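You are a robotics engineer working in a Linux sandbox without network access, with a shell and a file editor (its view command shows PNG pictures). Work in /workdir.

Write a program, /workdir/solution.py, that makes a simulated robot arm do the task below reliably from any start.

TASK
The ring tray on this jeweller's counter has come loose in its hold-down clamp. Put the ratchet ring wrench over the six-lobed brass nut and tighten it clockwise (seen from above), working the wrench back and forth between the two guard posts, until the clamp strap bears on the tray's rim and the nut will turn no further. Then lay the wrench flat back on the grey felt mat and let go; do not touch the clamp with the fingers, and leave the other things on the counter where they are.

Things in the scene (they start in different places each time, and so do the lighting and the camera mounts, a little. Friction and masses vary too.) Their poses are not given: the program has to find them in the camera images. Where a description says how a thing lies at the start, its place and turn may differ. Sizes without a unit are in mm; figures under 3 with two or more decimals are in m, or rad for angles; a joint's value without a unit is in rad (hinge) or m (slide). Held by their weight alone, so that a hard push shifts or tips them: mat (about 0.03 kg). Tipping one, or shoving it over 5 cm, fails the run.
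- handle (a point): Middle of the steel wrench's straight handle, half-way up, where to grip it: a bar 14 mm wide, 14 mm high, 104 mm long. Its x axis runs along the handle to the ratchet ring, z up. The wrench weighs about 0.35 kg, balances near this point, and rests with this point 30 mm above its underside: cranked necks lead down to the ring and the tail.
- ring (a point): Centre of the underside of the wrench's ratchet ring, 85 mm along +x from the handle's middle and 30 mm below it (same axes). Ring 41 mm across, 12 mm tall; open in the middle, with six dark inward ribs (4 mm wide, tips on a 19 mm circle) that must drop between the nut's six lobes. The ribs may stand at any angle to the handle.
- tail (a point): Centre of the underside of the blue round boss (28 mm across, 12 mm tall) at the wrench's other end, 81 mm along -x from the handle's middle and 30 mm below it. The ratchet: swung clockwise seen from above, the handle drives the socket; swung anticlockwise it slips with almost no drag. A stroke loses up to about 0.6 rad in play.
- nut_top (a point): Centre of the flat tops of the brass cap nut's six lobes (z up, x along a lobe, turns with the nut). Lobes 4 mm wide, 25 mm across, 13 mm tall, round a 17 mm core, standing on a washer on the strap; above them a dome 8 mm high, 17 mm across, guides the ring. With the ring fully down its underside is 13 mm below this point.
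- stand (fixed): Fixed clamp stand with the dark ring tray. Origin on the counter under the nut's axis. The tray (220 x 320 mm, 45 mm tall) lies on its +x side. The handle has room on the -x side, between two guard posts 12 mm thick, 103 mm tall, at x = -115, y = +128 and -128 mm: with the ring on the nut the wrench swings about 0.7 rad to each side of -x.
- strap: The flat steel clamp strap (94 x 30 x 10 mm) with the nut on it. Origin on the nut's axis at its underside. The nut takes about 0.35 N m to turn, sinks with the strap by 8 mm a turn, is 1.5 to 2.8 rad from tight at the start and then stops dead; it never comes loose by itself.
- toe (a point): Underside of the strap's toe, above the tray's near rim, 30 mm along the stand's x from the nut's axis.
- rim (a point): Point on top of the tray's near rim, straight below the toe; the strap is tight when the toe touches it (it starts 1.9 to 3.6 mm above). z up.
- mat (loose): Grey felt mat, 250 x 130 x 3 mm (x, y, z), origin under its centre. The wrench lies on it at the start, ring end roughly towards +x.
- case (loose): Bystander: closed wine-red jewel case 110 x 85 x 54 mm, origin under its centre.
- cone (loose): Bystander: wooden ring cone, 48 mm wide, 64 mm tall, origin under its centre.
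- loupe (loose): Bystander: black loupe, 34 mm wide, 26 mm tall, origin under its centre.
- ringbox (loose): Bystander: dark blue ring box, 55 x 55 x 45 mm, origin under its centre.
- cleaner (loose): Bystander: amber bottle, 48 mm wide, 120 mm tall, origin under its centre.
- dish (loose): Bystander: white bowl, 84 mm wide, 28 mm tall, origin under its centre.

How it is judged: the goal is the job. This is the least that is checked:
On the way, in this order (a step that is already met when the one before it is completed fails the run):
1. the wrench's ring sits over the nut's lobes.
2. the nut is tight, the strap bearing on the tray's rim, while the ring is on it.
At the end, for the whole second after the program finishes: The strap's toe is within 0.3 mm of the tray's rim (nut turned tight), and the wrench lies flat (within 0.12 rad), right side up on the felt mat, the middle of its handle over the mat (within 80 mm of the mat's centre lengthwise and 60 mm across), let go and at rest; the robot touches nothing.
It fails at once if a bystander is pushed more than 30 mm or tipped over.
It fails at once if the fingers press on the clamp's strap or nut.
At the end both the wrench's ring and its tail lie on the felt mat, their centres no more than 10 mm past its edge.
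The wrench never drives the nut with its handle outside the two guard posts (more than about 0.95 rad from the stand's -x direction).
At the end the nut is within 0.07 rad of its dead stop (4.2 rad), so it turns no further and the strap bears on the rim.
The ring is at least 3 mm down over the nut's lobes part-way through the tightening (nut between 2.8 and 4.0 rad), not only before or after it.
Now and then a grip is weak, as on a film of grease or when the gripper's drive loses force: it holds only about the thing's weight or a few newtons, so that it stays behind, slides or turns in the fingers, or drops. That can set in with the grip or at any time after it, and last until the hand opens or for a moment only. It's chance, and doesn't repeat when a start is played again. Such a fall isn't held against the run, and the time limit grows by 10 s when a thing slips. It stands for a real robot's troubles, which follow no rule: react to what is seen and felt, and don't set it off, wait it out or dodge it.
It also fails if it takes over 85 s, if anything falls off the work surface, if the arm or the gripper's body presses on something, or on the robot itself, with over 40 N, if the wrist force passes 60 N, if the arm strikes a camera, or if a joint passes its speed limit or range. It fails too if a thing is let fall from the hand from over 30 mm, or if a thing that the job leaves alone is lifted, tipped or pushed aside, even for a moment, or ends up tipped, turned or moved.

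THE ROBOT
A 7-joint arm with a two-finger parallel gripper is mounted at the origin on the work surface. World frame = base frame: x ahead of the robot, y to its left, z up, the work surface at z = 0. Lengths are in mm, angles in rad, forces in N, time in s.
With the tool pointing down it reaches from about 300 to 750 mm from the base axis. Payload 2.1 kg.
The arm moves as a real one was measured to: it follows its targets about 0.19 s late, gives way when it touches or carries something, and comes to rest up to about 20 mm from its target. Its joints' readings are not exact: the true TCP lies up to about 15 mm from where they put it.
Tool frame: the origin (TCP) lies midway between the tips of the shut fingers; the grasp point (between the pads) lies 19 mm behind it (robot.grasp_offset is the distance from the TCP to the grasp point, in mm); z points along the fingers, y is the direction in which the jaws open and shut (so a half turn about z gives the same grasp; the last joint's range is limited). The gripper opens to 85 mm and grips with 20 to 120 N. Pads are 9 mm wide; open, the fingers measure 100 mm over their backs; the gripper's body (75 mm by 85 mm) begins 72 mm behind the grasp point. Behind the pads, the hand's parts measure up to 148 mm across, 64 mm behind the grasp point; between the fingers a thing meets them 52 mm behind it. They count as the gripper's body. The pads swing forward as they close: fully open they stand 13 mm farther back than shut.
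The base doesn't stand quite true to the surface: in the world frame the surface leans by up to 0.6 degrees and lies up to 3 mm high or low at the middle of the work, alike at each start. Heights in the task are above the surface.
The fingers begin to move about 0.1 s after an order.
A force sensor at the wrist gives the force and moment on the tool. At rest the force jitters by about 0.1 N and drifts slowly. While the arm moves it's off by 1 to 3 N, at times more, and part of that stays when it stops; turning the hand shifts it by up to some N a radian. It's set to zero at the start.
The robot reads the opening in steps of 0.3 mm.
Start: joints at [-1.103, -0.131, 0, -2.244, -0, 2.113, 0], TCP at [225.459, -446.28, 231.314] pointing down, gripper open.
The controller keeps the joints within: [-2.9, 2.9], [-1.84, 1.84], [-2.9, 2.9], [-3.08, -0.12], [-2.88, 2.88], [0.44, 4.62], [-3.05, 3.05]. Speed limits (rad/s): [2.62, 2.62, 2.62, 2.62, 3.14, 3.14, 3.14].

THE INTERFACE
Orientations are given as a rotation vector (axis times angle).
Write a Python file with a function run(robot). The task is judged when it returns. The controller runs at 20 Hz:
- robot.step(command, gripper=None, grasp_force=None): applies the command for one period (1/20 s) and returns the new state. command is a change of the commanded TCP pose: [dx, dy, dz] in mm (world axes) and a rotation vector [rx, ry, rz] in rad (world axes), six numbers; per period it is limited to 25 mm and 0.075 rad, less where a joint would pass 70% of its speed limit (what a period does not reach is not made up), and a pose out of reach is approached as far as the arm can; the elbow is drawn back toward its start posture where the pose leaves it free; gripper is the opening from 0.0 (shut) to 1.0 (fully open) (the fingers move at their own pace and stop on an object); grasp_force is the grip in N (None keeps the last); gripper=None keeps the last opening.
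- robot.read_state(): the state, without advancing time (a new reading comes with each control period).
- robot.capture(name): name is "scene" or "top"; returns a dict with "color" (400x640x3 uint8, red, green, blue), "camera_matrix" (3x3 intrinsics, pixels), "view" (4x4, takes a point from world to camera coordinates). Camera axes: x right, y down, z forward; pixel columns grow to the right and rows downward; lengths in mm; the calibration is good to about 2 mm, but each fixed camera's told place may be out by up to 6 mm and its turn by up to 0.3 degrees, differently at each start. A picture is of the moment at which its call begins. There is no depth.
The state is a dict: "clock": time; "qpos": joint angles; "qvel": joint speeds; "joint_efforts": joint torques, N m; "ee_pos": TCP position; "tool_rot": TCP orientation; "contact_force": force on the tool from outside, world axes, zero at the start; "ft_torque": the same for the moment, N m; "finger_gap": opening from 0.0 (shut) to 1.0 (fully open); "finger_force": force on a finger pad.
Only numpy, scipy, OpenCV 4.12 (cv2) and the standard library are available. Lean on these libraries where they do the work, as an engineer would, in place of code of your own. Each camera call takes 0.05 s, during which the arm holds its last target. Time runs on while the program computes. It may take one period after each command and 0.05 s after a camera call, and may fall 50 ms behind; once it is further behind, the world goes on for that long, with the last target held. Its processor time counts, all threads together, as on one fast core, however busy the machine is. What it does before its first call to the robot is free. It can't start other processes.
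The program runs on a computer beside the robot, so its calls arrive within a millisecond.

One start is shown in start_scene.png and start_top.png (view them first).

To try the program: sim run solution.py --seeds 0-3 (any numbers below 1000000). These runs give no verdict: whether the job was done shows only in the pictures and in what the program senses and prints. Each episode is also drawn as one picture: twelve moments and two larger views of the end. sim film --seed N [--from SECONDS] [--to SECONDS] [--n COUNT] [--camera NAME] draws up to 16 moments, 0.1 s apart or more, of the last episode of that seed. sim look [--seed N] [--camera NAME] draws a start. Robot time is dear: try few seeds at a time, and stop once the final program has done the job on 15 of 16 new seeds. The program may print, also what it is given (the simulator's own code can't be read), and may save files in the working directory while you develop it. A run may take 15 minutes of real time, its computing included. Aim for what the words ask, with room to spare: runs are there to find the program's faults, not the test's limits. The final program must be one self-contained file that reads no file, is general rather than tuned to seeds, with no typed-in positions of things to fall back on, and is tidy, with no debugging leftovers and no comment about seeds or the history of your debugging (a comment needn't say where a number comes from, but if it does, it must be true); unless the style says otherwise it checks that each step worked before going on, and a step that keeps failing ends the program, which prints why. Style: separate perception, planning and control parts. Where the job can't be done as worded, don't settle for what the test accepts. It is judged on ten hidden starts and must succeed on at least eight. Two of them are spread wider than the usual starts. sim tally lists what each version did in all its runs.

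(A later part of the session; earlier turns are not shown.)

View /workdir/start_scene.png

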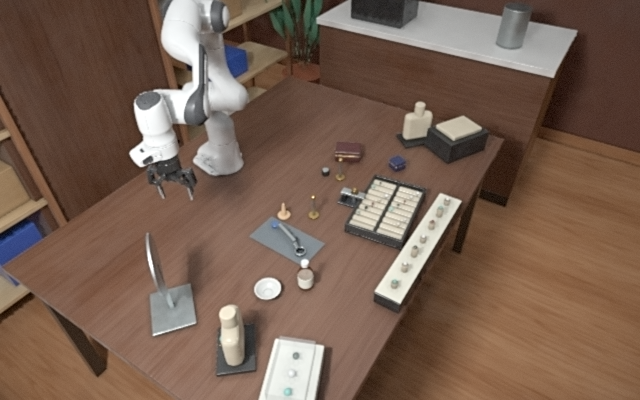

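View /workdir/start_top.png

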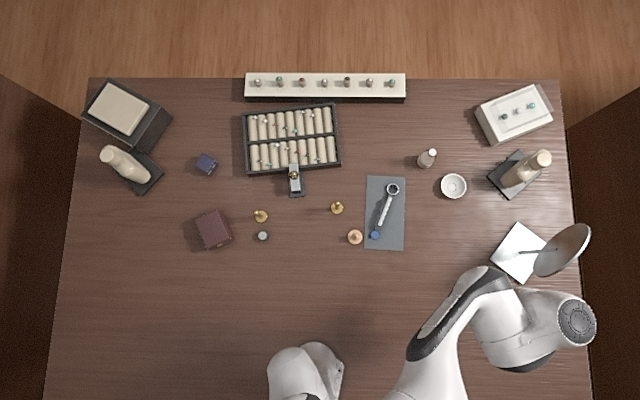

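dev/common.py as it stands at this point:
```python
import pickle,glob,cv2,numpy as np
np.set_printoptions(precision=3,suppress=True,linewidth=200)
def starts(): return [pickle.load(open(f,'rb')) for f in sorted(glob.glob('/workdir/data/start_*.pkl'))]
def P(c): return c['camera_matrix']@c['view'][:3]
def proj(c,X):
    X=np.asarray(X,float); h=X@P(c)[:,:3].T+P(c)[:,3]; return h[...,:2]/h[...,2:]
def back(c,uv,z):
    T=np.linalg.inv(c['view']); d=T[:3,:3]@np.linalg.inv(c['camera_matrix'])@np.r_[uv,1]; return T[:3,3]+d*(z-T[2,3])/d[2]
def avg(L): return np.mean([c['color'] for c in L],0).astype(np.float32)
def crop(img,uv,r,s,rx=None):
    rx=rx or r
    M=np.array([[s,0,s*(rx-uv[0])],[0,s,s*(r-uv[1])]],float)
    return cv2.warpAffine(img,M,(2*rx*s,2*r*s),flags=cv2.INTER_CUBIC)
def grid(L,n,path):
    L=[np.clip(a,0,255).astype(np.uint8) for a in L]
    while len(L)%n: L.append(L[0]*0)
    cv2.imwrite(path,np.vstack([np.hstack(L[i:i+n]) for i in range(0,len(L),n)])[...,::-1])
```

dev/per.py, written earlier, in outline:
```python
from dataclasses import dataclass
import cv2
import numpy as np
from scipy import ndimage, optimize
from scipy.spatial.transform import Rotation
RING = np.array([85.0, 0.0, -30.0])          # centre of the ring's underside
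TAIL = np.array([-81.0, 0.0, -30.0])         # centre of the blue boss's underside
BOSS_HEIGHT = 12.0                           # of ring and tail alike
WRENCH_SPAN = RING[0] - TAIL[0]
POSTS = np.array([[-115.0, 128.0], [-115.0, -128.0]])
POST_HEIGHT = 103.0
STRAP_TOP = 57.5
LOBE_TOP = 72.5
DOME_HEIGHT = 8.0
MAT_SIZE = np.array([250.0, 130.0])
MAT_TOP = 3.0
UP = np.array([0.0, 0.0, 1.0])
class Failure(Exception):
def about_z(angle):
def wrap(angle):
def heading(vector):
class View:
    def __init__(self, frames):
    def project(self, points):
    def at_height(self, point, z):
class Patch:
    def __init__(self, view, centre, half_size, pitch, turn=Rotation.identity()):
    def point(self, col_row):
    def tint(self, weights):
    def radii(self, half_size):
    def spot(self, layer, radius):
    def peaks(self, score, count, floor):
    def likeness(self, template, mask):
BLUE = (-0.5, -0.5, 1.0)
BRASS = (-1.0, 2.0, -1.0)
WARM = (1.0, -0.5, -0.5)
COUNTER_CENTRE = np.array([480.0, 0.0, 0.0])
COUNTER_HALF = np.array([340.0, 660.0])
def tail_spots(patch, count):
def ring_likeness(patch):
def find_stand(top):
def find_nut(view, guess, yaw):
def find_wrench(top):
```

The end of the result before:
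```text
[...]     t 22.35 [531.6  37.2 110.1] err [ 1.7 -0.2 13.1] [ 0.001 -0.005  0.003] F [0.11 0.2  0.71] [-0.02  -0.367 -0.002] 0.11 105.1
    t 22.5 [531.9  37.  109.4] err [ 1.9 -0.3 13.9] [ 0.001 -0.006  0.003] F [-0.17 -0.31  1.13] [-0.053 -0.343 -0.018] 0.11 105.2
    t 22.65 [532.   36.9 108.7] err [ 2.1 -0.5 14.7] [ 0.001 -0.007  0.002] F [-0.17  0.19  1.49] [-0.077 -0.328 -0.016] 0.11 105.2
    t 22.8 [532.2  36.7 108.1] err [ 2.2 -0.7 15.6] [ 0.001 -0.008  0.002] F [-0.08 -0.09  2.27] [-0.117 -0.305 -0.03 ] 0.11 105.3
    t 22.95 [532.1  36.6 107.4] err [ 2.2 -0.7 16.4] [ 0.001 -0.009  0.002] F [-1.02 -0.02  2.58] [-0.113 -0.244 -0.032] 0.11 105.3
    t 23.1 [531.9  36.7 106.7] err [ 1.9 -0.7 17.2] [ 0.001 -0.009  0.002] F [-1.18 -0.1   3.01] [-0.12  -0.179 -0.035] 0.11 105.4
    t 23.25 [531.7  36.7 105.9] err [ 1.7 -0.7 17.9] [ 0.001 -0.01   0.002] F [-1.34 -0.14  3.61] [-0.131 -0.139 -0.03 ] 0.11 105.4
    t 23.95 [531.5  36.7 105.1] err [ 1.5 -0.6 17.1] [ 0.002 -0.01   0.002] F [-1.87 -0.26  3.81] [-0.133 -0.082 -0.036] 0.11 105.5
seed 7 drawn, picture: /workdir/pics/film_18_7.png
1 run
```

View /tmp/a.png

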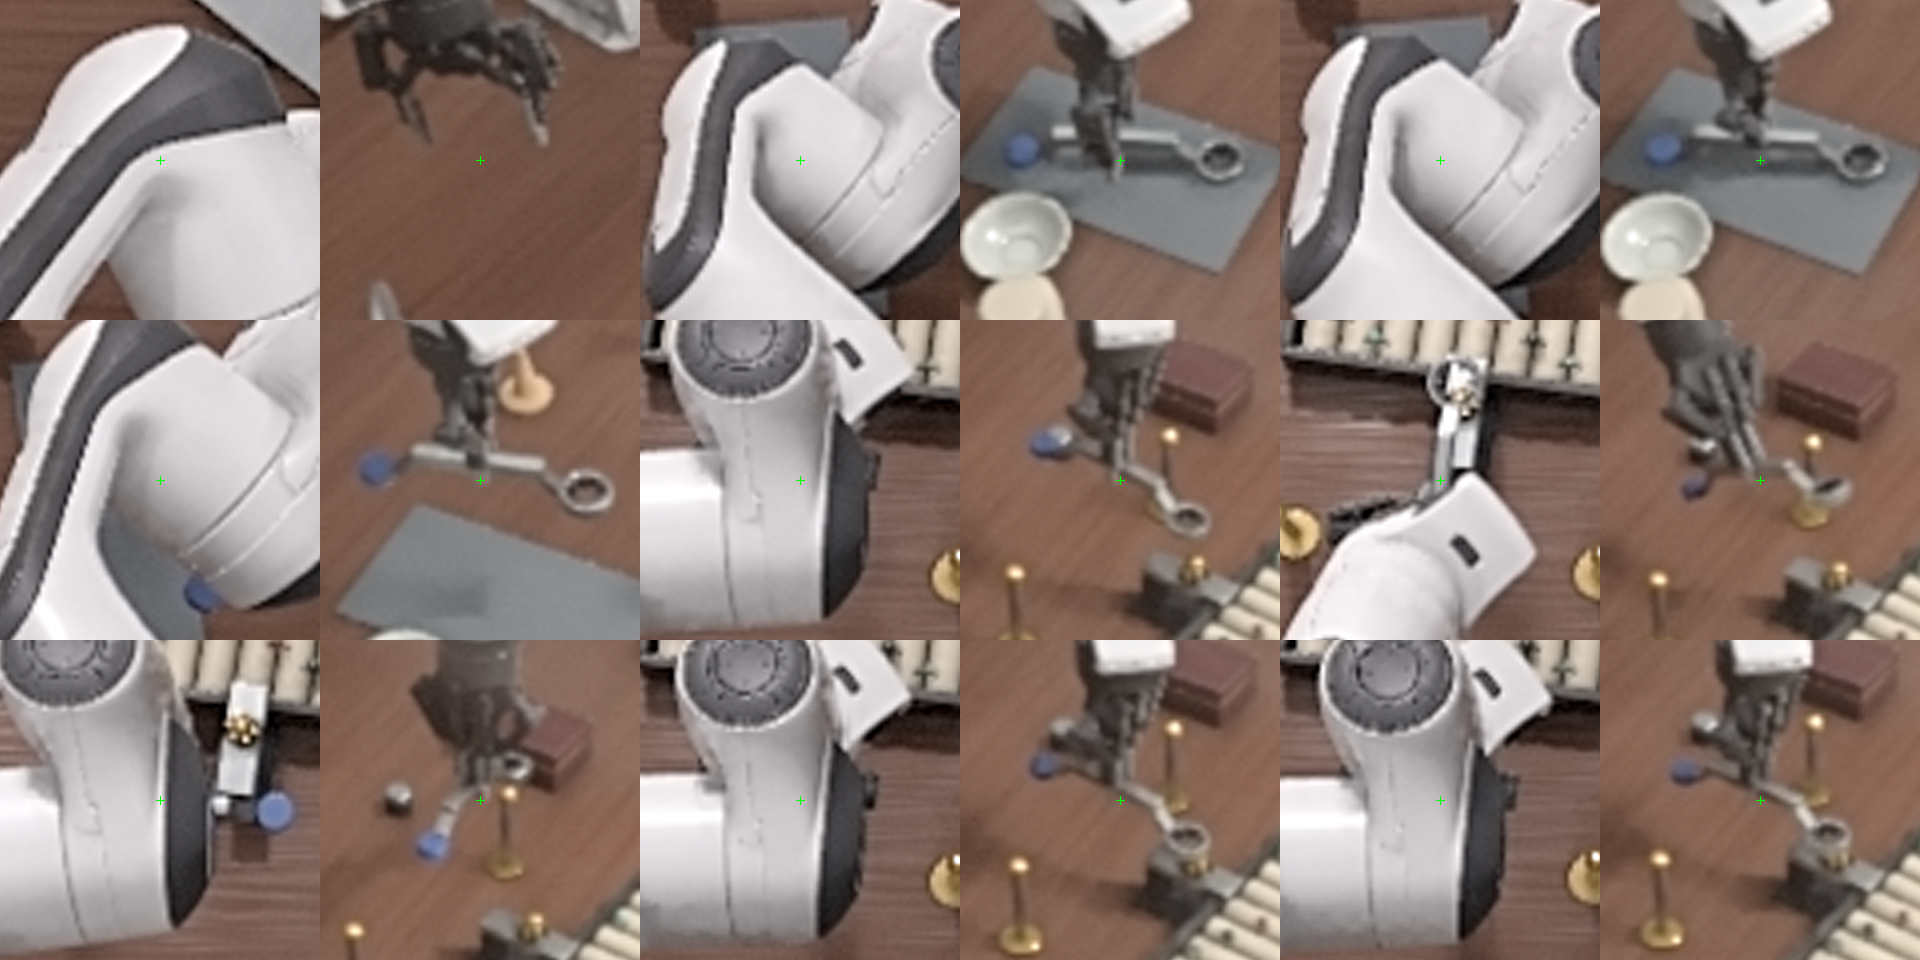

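```bash
cd /workdir/dev; cat > t2.py <<'E'
from common import *
from per import *
def tri(views,pts):
    A=np.zeros((3,3));b=np.zeros(3)
    for v,p in zip(views,pts):
        d=p-v.eye;d/=np.linalg.norm(d);M=np.eye(3)-np.outer(d,d);A+=M;b+=M@p
    X=np.linalg.solve(A,b); d=np.cross(pts[0]-views[0].eye,pts[1]-views[1].eye);d/=np.linalg.norm(d)
    return X,(pts[1]-pts[0])@d
def blob(v,g,tint,r,h=30):
    p=Patch(v,np.array(g,float),h,1.0); s=p.peaks(p.spot(p.tint(tint),r),1,0.01); return s[0][1] if s else np.array(g,float)
if __name__=='__main__':
  R=[]
  for d in starts():
    top=View(d['top']); sc=View(d['scene'])
    s,nut,yaw,g=find_stand(top); w=find_wrench(top)
    out=[]
    for G,t,r in [(np.r_[g[:2]+about_z(yaw).apply([-115,128,0])[:2],4],BRASS,21),(np.r_[g[:2]+about_z(yaw).apply([-115,-128,0])[:2],4],BRASS,21),(nut,(.3,.7,-1),13),(w[3],BLUE,14)]:
        a=blob(top,G,t,r);b=blob(sc,a,t,r);X,m=tri([top,sc],[a,b]);out+=[X[2],m]
    print(np.round(out,1),w[3][:2].round()); R.append(out)
  print(np.median(R,0))
E
python3 t2.py; cat > v3.py <<'E'
from common import *
from per import *
log,pics=pickle.load(open('../data/exp2.pkl','rb'))
A=[]
for i in (0,7,8,9):
    p=pics[i];c=p['scene'][0];A.append(crop(avg(p['scene']),proj(c,[570,30,90]),30,10,40))
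for i in (1,2):
    p=pics[i];c=p['scene'][0];A.append(crop(avg(p['scene']),proj(c,[510,-420,30]),30,10,40))
grid(A,2,'/tmp/a.png')
E
python3 v3.py
```

View /tmp/a.png

```text
[ 0.4 -0.4  0.9  0.  59.4  0.9 -1.2  1.1] [ 574. -188.]
[15.  -2.2 12.9 -2.7 82.2 -1.  25.1 -1.5] [530. 353.]
[12.4 -1.6 11.4 -1.8 75.1 -1.6 16.  -0.9] [ 575. -231.]
[ 4.8 -0.6  4.7 -0.3 65.5 -1.8 10.  -0. ] [ 562. -208.]
[11.3 -0.7  9.8 -0.7 71.1  2.4 21.2 -2.2] [372. 360.]
[ 5.  -2.5  2.8 -2.2 66.7 -1.7 10.9 -7.8] [435. 370.]
[ 8.2  1.5  4.9  1.8 66.5  1.6 11.4  3.5] [ 334. -268.]
[12.3 -3.3  9.6 -2.7 78.6 -3.4 15.  -5.1] [ 398. -226.]
[ 9.5  2.7  9.   1.8 69.5  3.4 14.1  0.1] [ 436. -450.]
[-2.4  2.5 -1.4  3.2 55.8  3.2  1.8  3.8] [ 347. -266.]
[ 4.  -3.8  3.2 -3.2 62.4 -2.1  6.5 -3.7] [ 446. -312.]
[ 6.8  5.3  4.5  6.  68.9  8.8 12.3  6.1] [423. 259.]
[-2.  -0.1 -1.   0.3 55.2  0.7  3.3 -0.3] [390. 242.]
[ 4.2 -3.1  3.3 -3.5 64.7 -4.8 26.8 -2. ] [403. 138.]
[ 5.1  3.1  3.7  2.1 62.6  1.6  8.2  3.1] [299. 331.]
[ 8.5  0.6  7.5 -0.3 65.4 -1.3 16.8  1.4] [596. 361.]
[ 5.937 -0.466  4.596 -0.305 66.012 -0.173 11.875 -0.168]
Traceback (most recent call last):
  File "/workdir/dev/v3.py", line 6, in <module>
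    p=pics[i];c=p['scene'][0];A.append(crop(avg(p['scene']),proj(c,[570,30,90]),30,10,40))
      ~~~~^^^
IndexError: list index out of range
```

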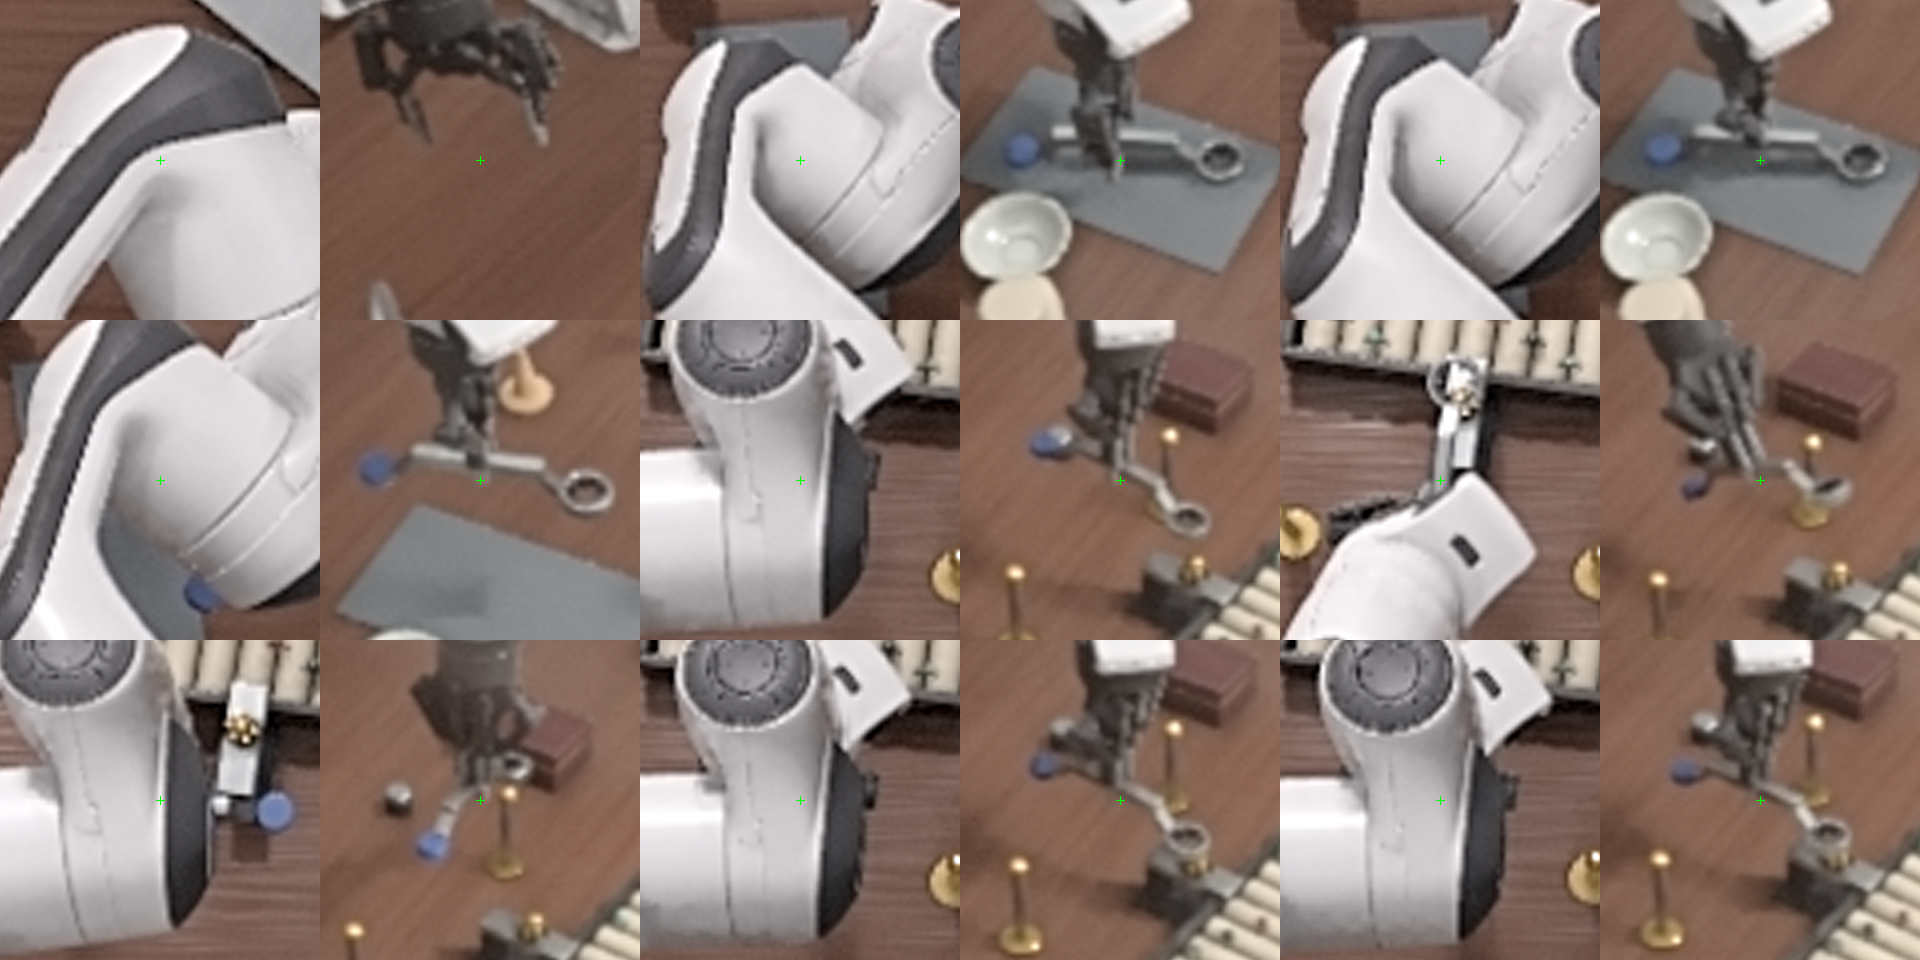

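```bash
cd /workdir/dev; sed -i 's/(0,7,8,9)/(0,4,7,8)/' v3.py; python3 v3.py
```

View /tmp/a.png

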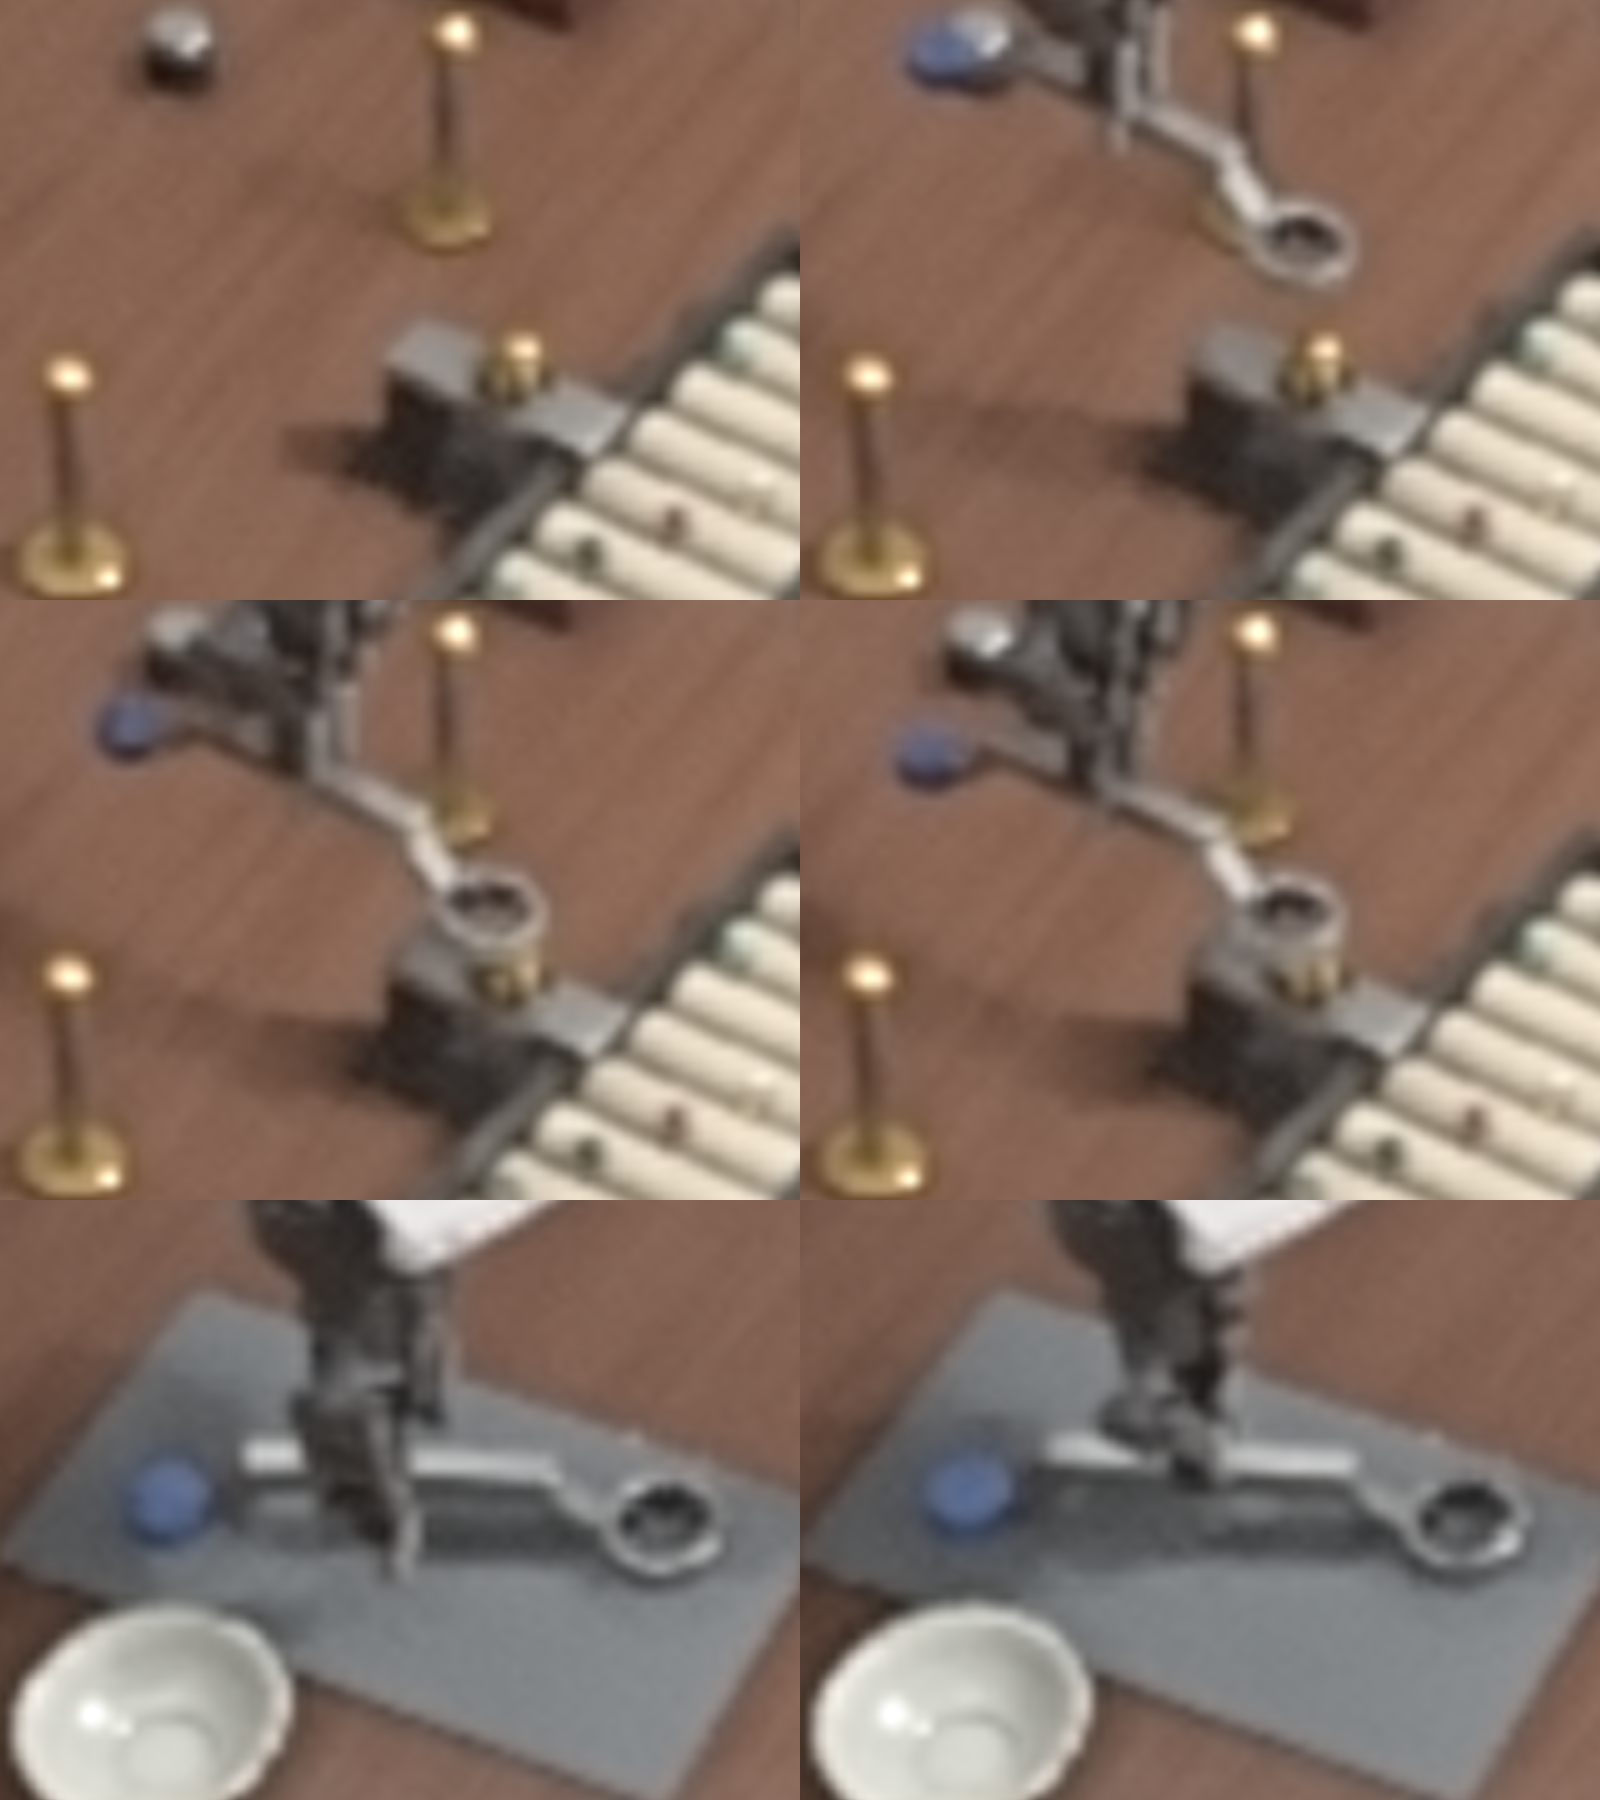

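```bash
cd /workdir/dev; cat > plot.py <<'E'
import cv2,numpy as np
COL=[(200,0,0),(0,150,0),(0,0,220),(0,0,0),(200,0,200),(0,160,200),(120,120,120)]
def plot(t,panels,path,W=1800,H=200,marks=()):
    out=[]
    for name,Y,*lim in panels:
        Y=np.array(Y,float).reshape(len(t),-1); im=np.full((H,W,3),255,np.uint8)
        lo,hi=lim[0] if lim else (np.nanmin(Y),np.nanmax(Y)+1e-9)
        fx=lambda x:50+(np.asarray(x)-t[0])/(t[-1]-t[0])*(W-60); fy=lambda y:H-10-(np.clip(y,lo,hi)-lo)/(hi-lo)*(H-25)
        st=10**np.floor(np.log10((hi-lo)/2.2)); st*= 5 if (hi-lo)/st>15 else 2 if (hi-lo)/st>8 else 1
        for y in np.arange(np.ceil(lo/st)*st,hi,st):
            cv2.line(im,(50,int(fy(y))),(W,int(fy(y))),(220,220,220));cv2.putText(im,'%g'%round(y,4),(0,int(fy(y))+4),0,.4,(0,0,0))
        for x in np.arange(np.ceil(t[0]),t[-1],1 if t[-1]-t[0]<45 else 2):
            cv2.line(im,(int(fx(x)),0),(int(fx(x)),H),(230,230,230));cv2.putText(im,'%g'%x,(int(fx(x)),H-1),0,.35,(0,0,0))
        for j in range(Y.shape[1]):
            ok=np.isfinite(Y[:,j]); cv2.polylines(im,[np.int32(np.c_[fx(t),fy(Y[:,j])][ok])],False,COL[j][::-1],1,cv2.LINE_AA)
        cv2.putText(im,name,(55,12),0,.5,(0,0,0)); out.append(im)
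    cv2.imwrite(path,np.vstack(out))
E
cat > id1.py <<'E'
from common import *
from plot import plot
from scipy.spatial.transform import Rotation as Rot
DH=[(0,333,0),(0,0,-1),(0,316,1),(82.5,0,1),(-82.5,384,-1),(0,0,1),(88,0,1)]
def fk(q):
    T=np.eye(4);F=[]
    for (a,d,al),th in zip(DH,q):
        al*=np.pi/2;ca,sa,c,s=np.cos(al),np.sin(al),np.cos(th),np.sin(th)
        T=T@np.array([[c,-s,0,a],[s*ca,c*ca,-sa,-d*sa],[s*sa,c*sa,ca,d*ca],[0,0,0,1]]);F.append(T)
    return F
if __name__=='__main__':
  log,_=pickle.load(open('../data/exp1.pkl','rb'))
  g=lambda k:np.array([l[k] for l in log]); t=g('clock')
  for l in log[::150]:
    T=fk(l['qpos'])[-1]; print((np.linalg.inv(T)@np.r_[l['ee_pos'],1]),(Rot.from_matrix(T[:3,:3]).inv()*Rot.from_rotvec(l['tool_rot'])).as_rotvec(),l['qpos'])
  cp=g('cp');cr=Rot.from_rotvec(g('cr'));n=3
  cpd=np.array([np.interp(t-0.19+0.05,t,cp[:,i]) for i in range(3)]).T
  er=(Rot.from_rotvec(g('tool_rot'))[3:]*cr[:-3].inv()).as_rotvec(); er=np.r_[er[:3],er]
  plot(t,[('v',np.gradient(cp,axis=0)*20),('err delayed',g('ee_pos')-cpd),('rot',er),('qvel',g('qvel')),('F',g('contact_force')),('T',g('ft_torque'),(-.2,.3))],'/tmp/a.png')
E
python3 id1.py
```

View /tmp/a.png

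```text
[  0.     -0.    298.426   1.   ] [ 0.  0. -0.] [-1.103 -0.128  0.    -2.243  0.     2.113 -0.   ]
[  0.     -0.    298.426   1.   ] [0. 0. 0.] [-0.484  0.239  0.038 -2.316 -0.022  2.552 -0.491]
[  0.     -0.    298.426   1.   ] [0. 0. 0.] [-0.202 -0.074  0.196 -2.399  0.009  2.341 -0.049]
[ -0.     -0.    298.426   1.   ] [ 0. -0.  0.] [ 0.079 -0.074  0.059 -2.399  0.013  2.336  1.288]
[ -0.     -0.    298.426   1.   ] [0. 0. 0.] [ 0.007 -0.275  0.119 -2.839 -0.241  3.035  0.354]
[ -0.     -0.    298.426   1.   ] [ 0. -0.  0.] [ 0.14  -0.079  0.003 -2.398 -0.02   2.336  0.163]
```

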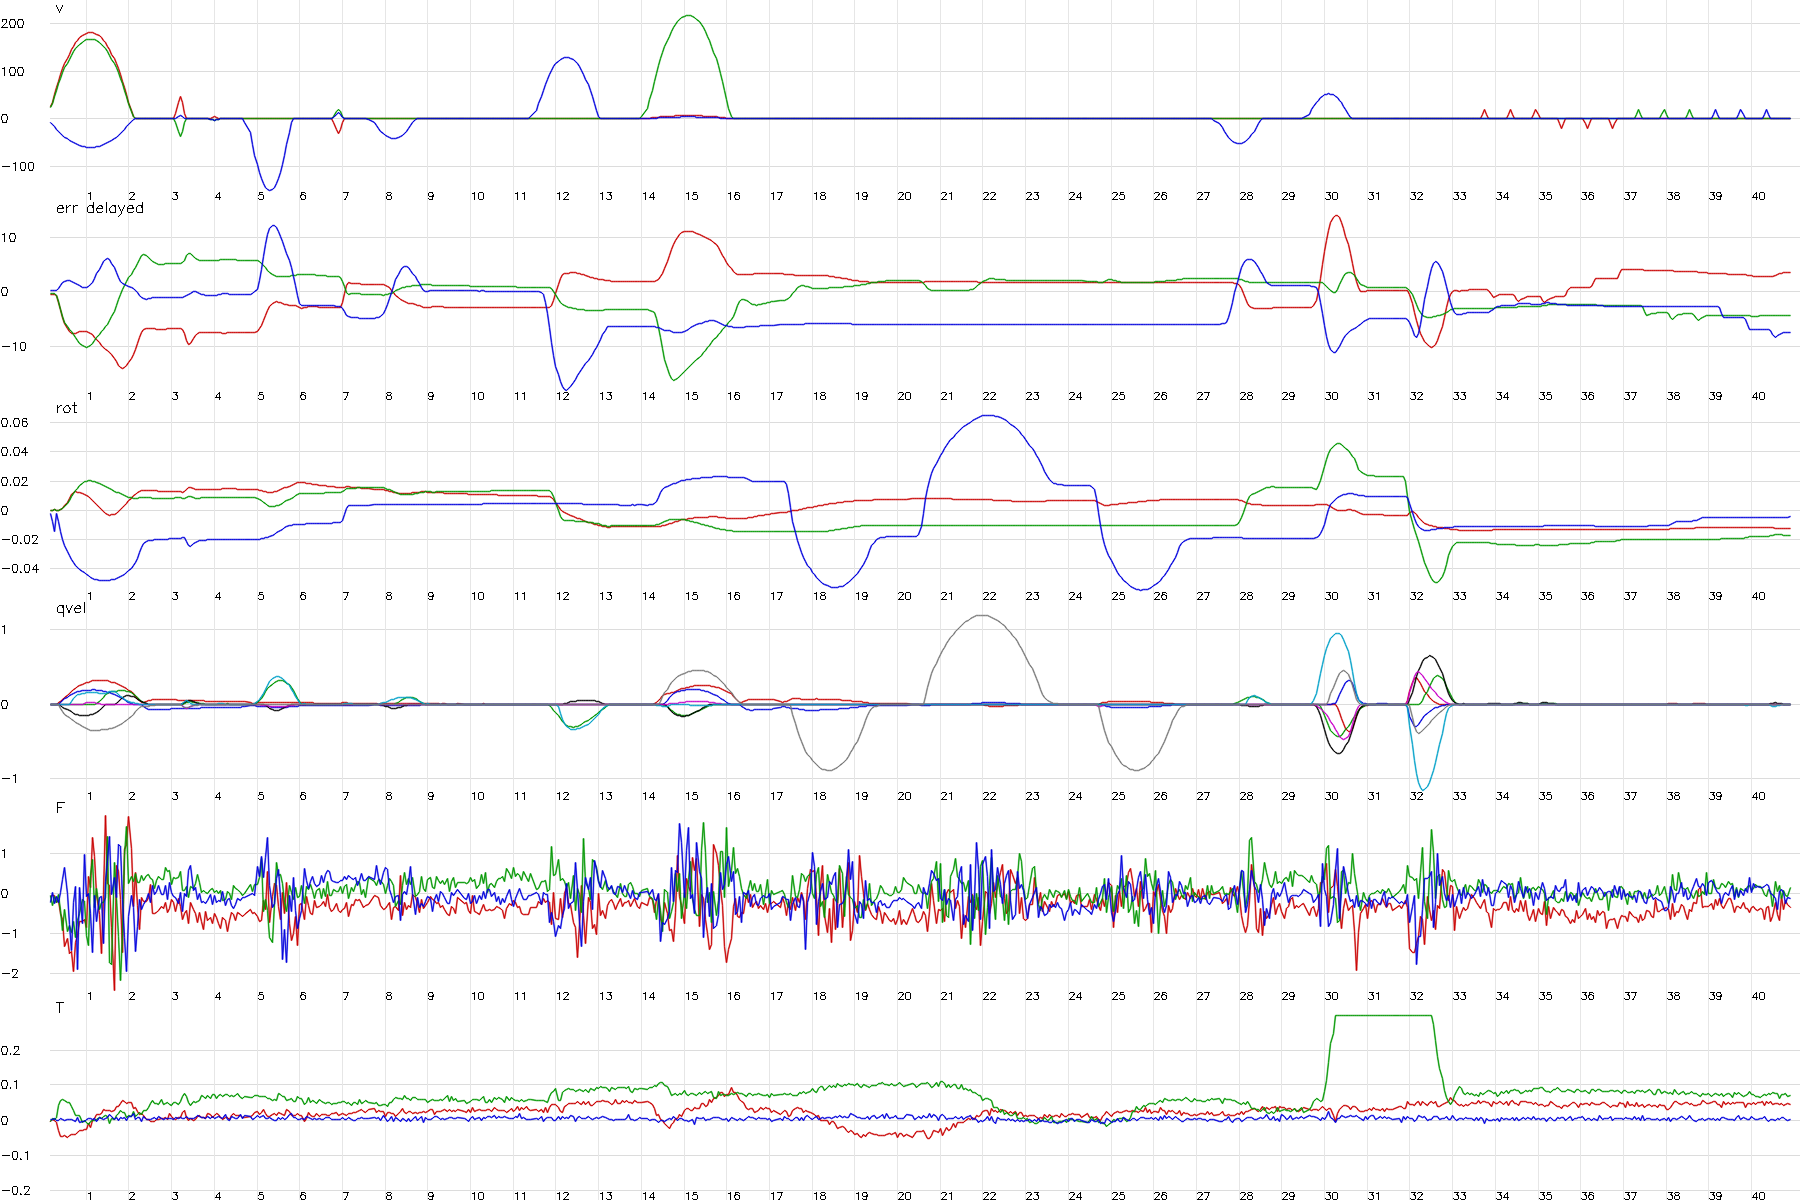

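```bash
cd /workdir/dev; cat > id2.py <<'E'
from id1 import *
from scipy.optimize import least_squares
import sys
def jac(q):
    F=fk(q);p=(F[-1]@[0,0,298.426,1])[:3]
    return np.array([np.r_[np.cross(T[:3,2],p-T[:3,3]),T[:3,2]] for T in F]).T
for name,tmax in (('exp1',99),('exp2',18)):
  log,_=pickle.load(open('../data/%s.pkl'%name,'rb')); log=[l for l in log if l['clock']<tmax]
  g=lambda k:np.array([l[k] for l in log]); t=g('clock'); q=g('qpos');qv=g('qvel');J=np.array([jac(x) for x in q])
  E=np.c_[g('cp')-g('ee_pos'),(Rot.from_rotvec(g('cr'))*Rot.from_rotvec(g('tool_rot')).inv()).as_rotvec()]
  qa=np.gradient(qv,axis=0)*20
  W=np.array([1,1,1,300,300,300.])
  load=np.array([l['finger_gap']<0.2 and l['finger_gap']>0.05 and l['ee_pos'][2]>26 for l in log])*1.0
  for x0 in (0.0005,0.002):
    S=np.zeros_like(q)
    for k in range(1,len(q)):
        dq=q[k]-q[k-1]; S[k]=np.sign(dq)+(S[k-1]-np.sign(dq))*np.exp(-abs(dq)/x0)
    A=np.concatenate([J*S[:,None,:],J*qv[:,None,:],J*qa[:,None,:],np.tile(np.eye(6)[:,:3],(len(q),1,1)),np.eye(6)[None,:,2:3]*load[:,None,None]],2)*W[None,:,None]
    x=np.linalg.lstsq(A.reshape(-1,A.shape[2]),(E*W).ravel(),rcond=None)[0]; r=E*W-A@x
    print(name,x0,'rms',r.std(0)); print(' b',x[:7]*1000,'\n d',x[7:14],'\n m',x[14:21],x[21:])
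  if name=='exp1': plot(t,[('r',r[:,:3]),('rr',r[:,3:]/300)],'/tmp/a.png',H=300)
E
python3 id2.py
```

View /tmp/a.png

```text
exp1 0.0005 rms [2.804 2.513 2.878 2.465 1.942 2.7  ]
 b [ 2.389  5.031  2.507  2.559  5.45  14.867 10.769] 
 d [0.182 0.205 0.154 0.229 0.202 0.202 0.197] 
 m [0.017 0.022 0.02  0.017 0.004 0.011 0.011] [0.954 0.231 4.424 0.   ]
exp1 0.002 rms [2.863 2.639 2.909 2.635 2.017 2.905]
 b [ 2.06   4.574  1.709  2.06   3.697 13.911  8.685] 
 d [0.185 0.208 0.159 0.231 0.206 0.205 0.2  ] 
 m [0.017 0.022 0.021 0.017 0.004 0.012 0.012] [0.948 0.134 4.34  0.   ]
exp2 0.0005 rms [5.162 2.862 4.543 3.124 3.771 3.337]
 b [ 0.688 -0.312  0.66  -1.9    2.272  4.64   6.887] 
 d [0.174 0.241 0.149 0.242 0.215 0.216 0.202] 
 m [0.016 0.024 0.017 0.022 0.009 0.014 0.013] [ 1.861 -0.31   6.929  2.994]
exp2 0.002 rms [5.139 2.827 4.593 3.15  3.785 3.43 ]
 b [ 0.298 -0.677  0.22  -2.435  1.743  3.82   6.059] 
 d [0.176 0.242 0.151 0.244 0.217 0.218 0.204] 
 m [0.016 0.024 0.017 0.022 0.009 0.014 0.013] [ 1.946 -0.359  7.058  2.906]
```

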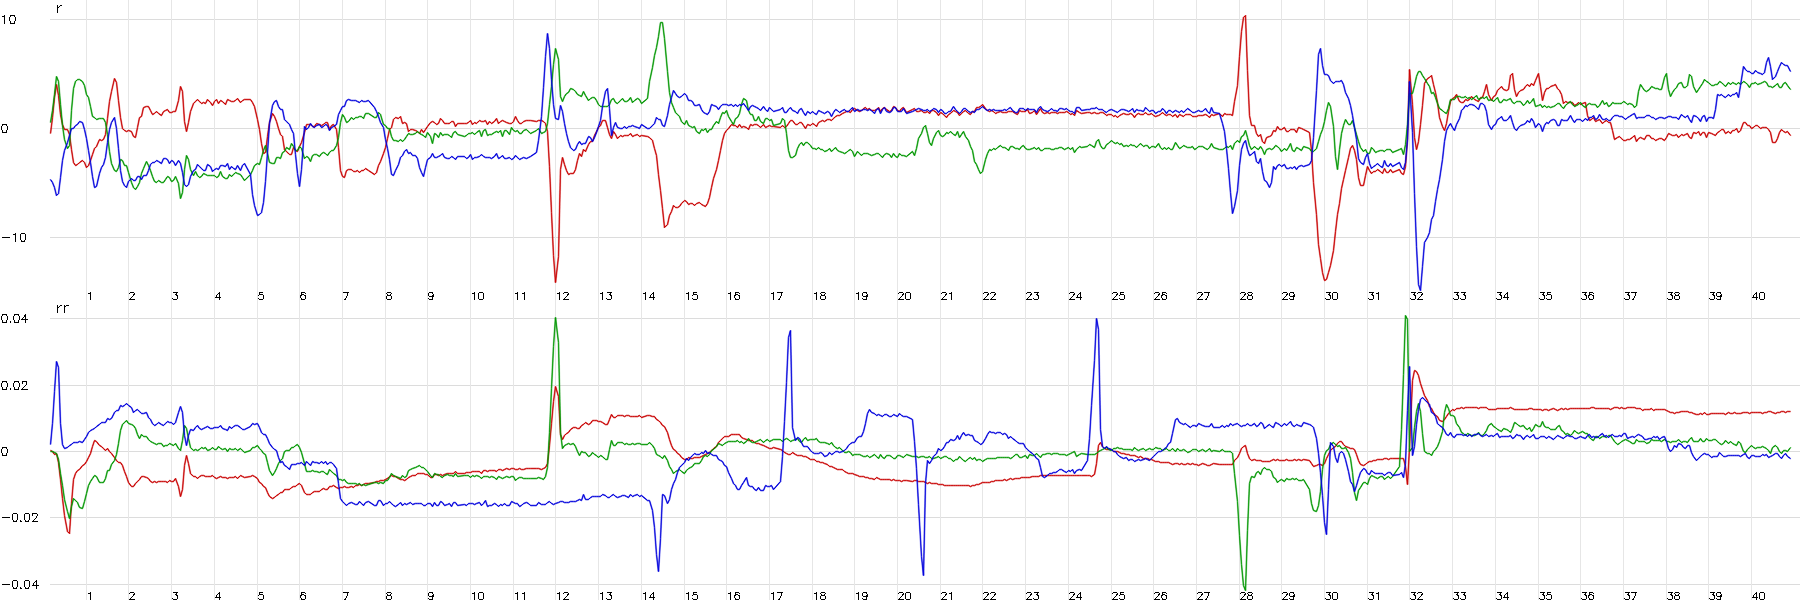

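```bash
cd /workdir/dev; cat > t3.py <<'E'
from t2 import *
log,pics=pickle.load(open('../data/exp2.pkl','rb'))
top=View(pics[0]['top']); sc=View(pics[0]['scene'])
s,nut,yaw,g=find_stand(top); w=find_wrench(top)
for G,t,r in [(np.r_[g[:2]+about_z(yaw).apply([-115,128,0])[:2],4],BRASS,21),(np.r_[g[:2]+about_z(yaw).apply([-115,-128,0])[:2],4],BRASS,21),(nut,(.3,.7,-1),13),(w[3],BLUE,14)]:
    a=blob(top,G,t,r);b=blob(sc,a,t,r);print(tri([top,sc],[a,b]))
s=pics[2]['state'];R=Rotation.from_rotvec(s['tool_rot'])
gt=R.inv().apply(w[3]-s['ee_pos']);gr=R.inv().apply(w[4]-s['ee_pos']);print(gt,gr); gt[1]=gr[1]=0
for i,p in enumerate(pics):
    if i<2: continue
    s=p['state'];R=Rotation.from_rotvec(s['tool_rot']);T=s['ee_pos']+R.apply(gt);Rg=s['ee_pos']+R.apply(gr)
    v=View(p['scene']);b=blob(v,T-[0,0,3],BLUE,14); u=View(p['top'])
    pa=Patch(v,Rg,30,1.0,R); k=pa.peaks(ring_likeness(pa),1,0)
    print(i,s['ee_pos'],'tail px',v.project(b)-v.project(T-[0,0,3]),'ring px',v.project(k[0][1])-v.project(Rg),round(k[0][0],2))
    if i==6: a=blob(u,T,BLUE,14); print('   tri',tri([u,v],[a,b])[0]-T, a-T)
    if i==5: pa=Patch(u,Rg,30,1.0,R); k=pa.peaks(ring_likeness(pa),1,0); print('   ring top',k[0][0],k[0][1]-Rg)
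print(sc.project(nut+[0,0,10])-sc.project(nut),sc.project(nut+[10,0,0])-sc.project(nut),sc.project(nut+[0,10,0])-sc.project(nut))
E
python3 t3.py
```

```text
(array([516.144, 170.252,   9.607]), np.float64(2.7677758572367925))
(array([489.214, -83.659,   8.9  ]), np.float64(1.9190329414157832))
(array([615.918,  29.482,  69.414]), np.float64(3.312868002398423))
(array([ 435.687, -450.92 ,   14.071]), np.float64(0.10266671219074855))
[-83.646  -4.003   6.736] [81.981 -6.812  7.248]
2 [ 514.003 -420.719   22.075] tail px [ 0.378 -1.895] ring px [ 0.423 -3.752] 0.75
3 [ 505.093 -413.387  149.822] tail px [-0.209 -3.155] ring px [ 0.316 -0.561] 0.79
4 [537.054  36.846 147.119] tail px [-0.756 -2.619] ring px [-1.197  0.257] 0.76
5 [533.442  37.619 152.921] tail px [-1.867 -2.435] ring px [0.027 1.889] 0.69
   ring top 0.3045336604118347 [25.067 -0.999 14.479]
6 [535.656  81.362 161.108] tail px [-1.499 -2.007] ring px [ 6.507 -0.694] 0.33
   tri [-7.59   1.194  2.5  ] [-7.607  0.908  0.   ]
7 [532.463  37.494 112.708] tail px [-0.984 -2.773] ring px [-1.434  0.197] 0.73
8 [531.473  36.736 105.061] tail px [-1.097 -1.836] ring px [-1.238 -0.678] 0.74
[ 0.057 -2.034] [2.389 0.812] [ 1.192 -1.518]
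```

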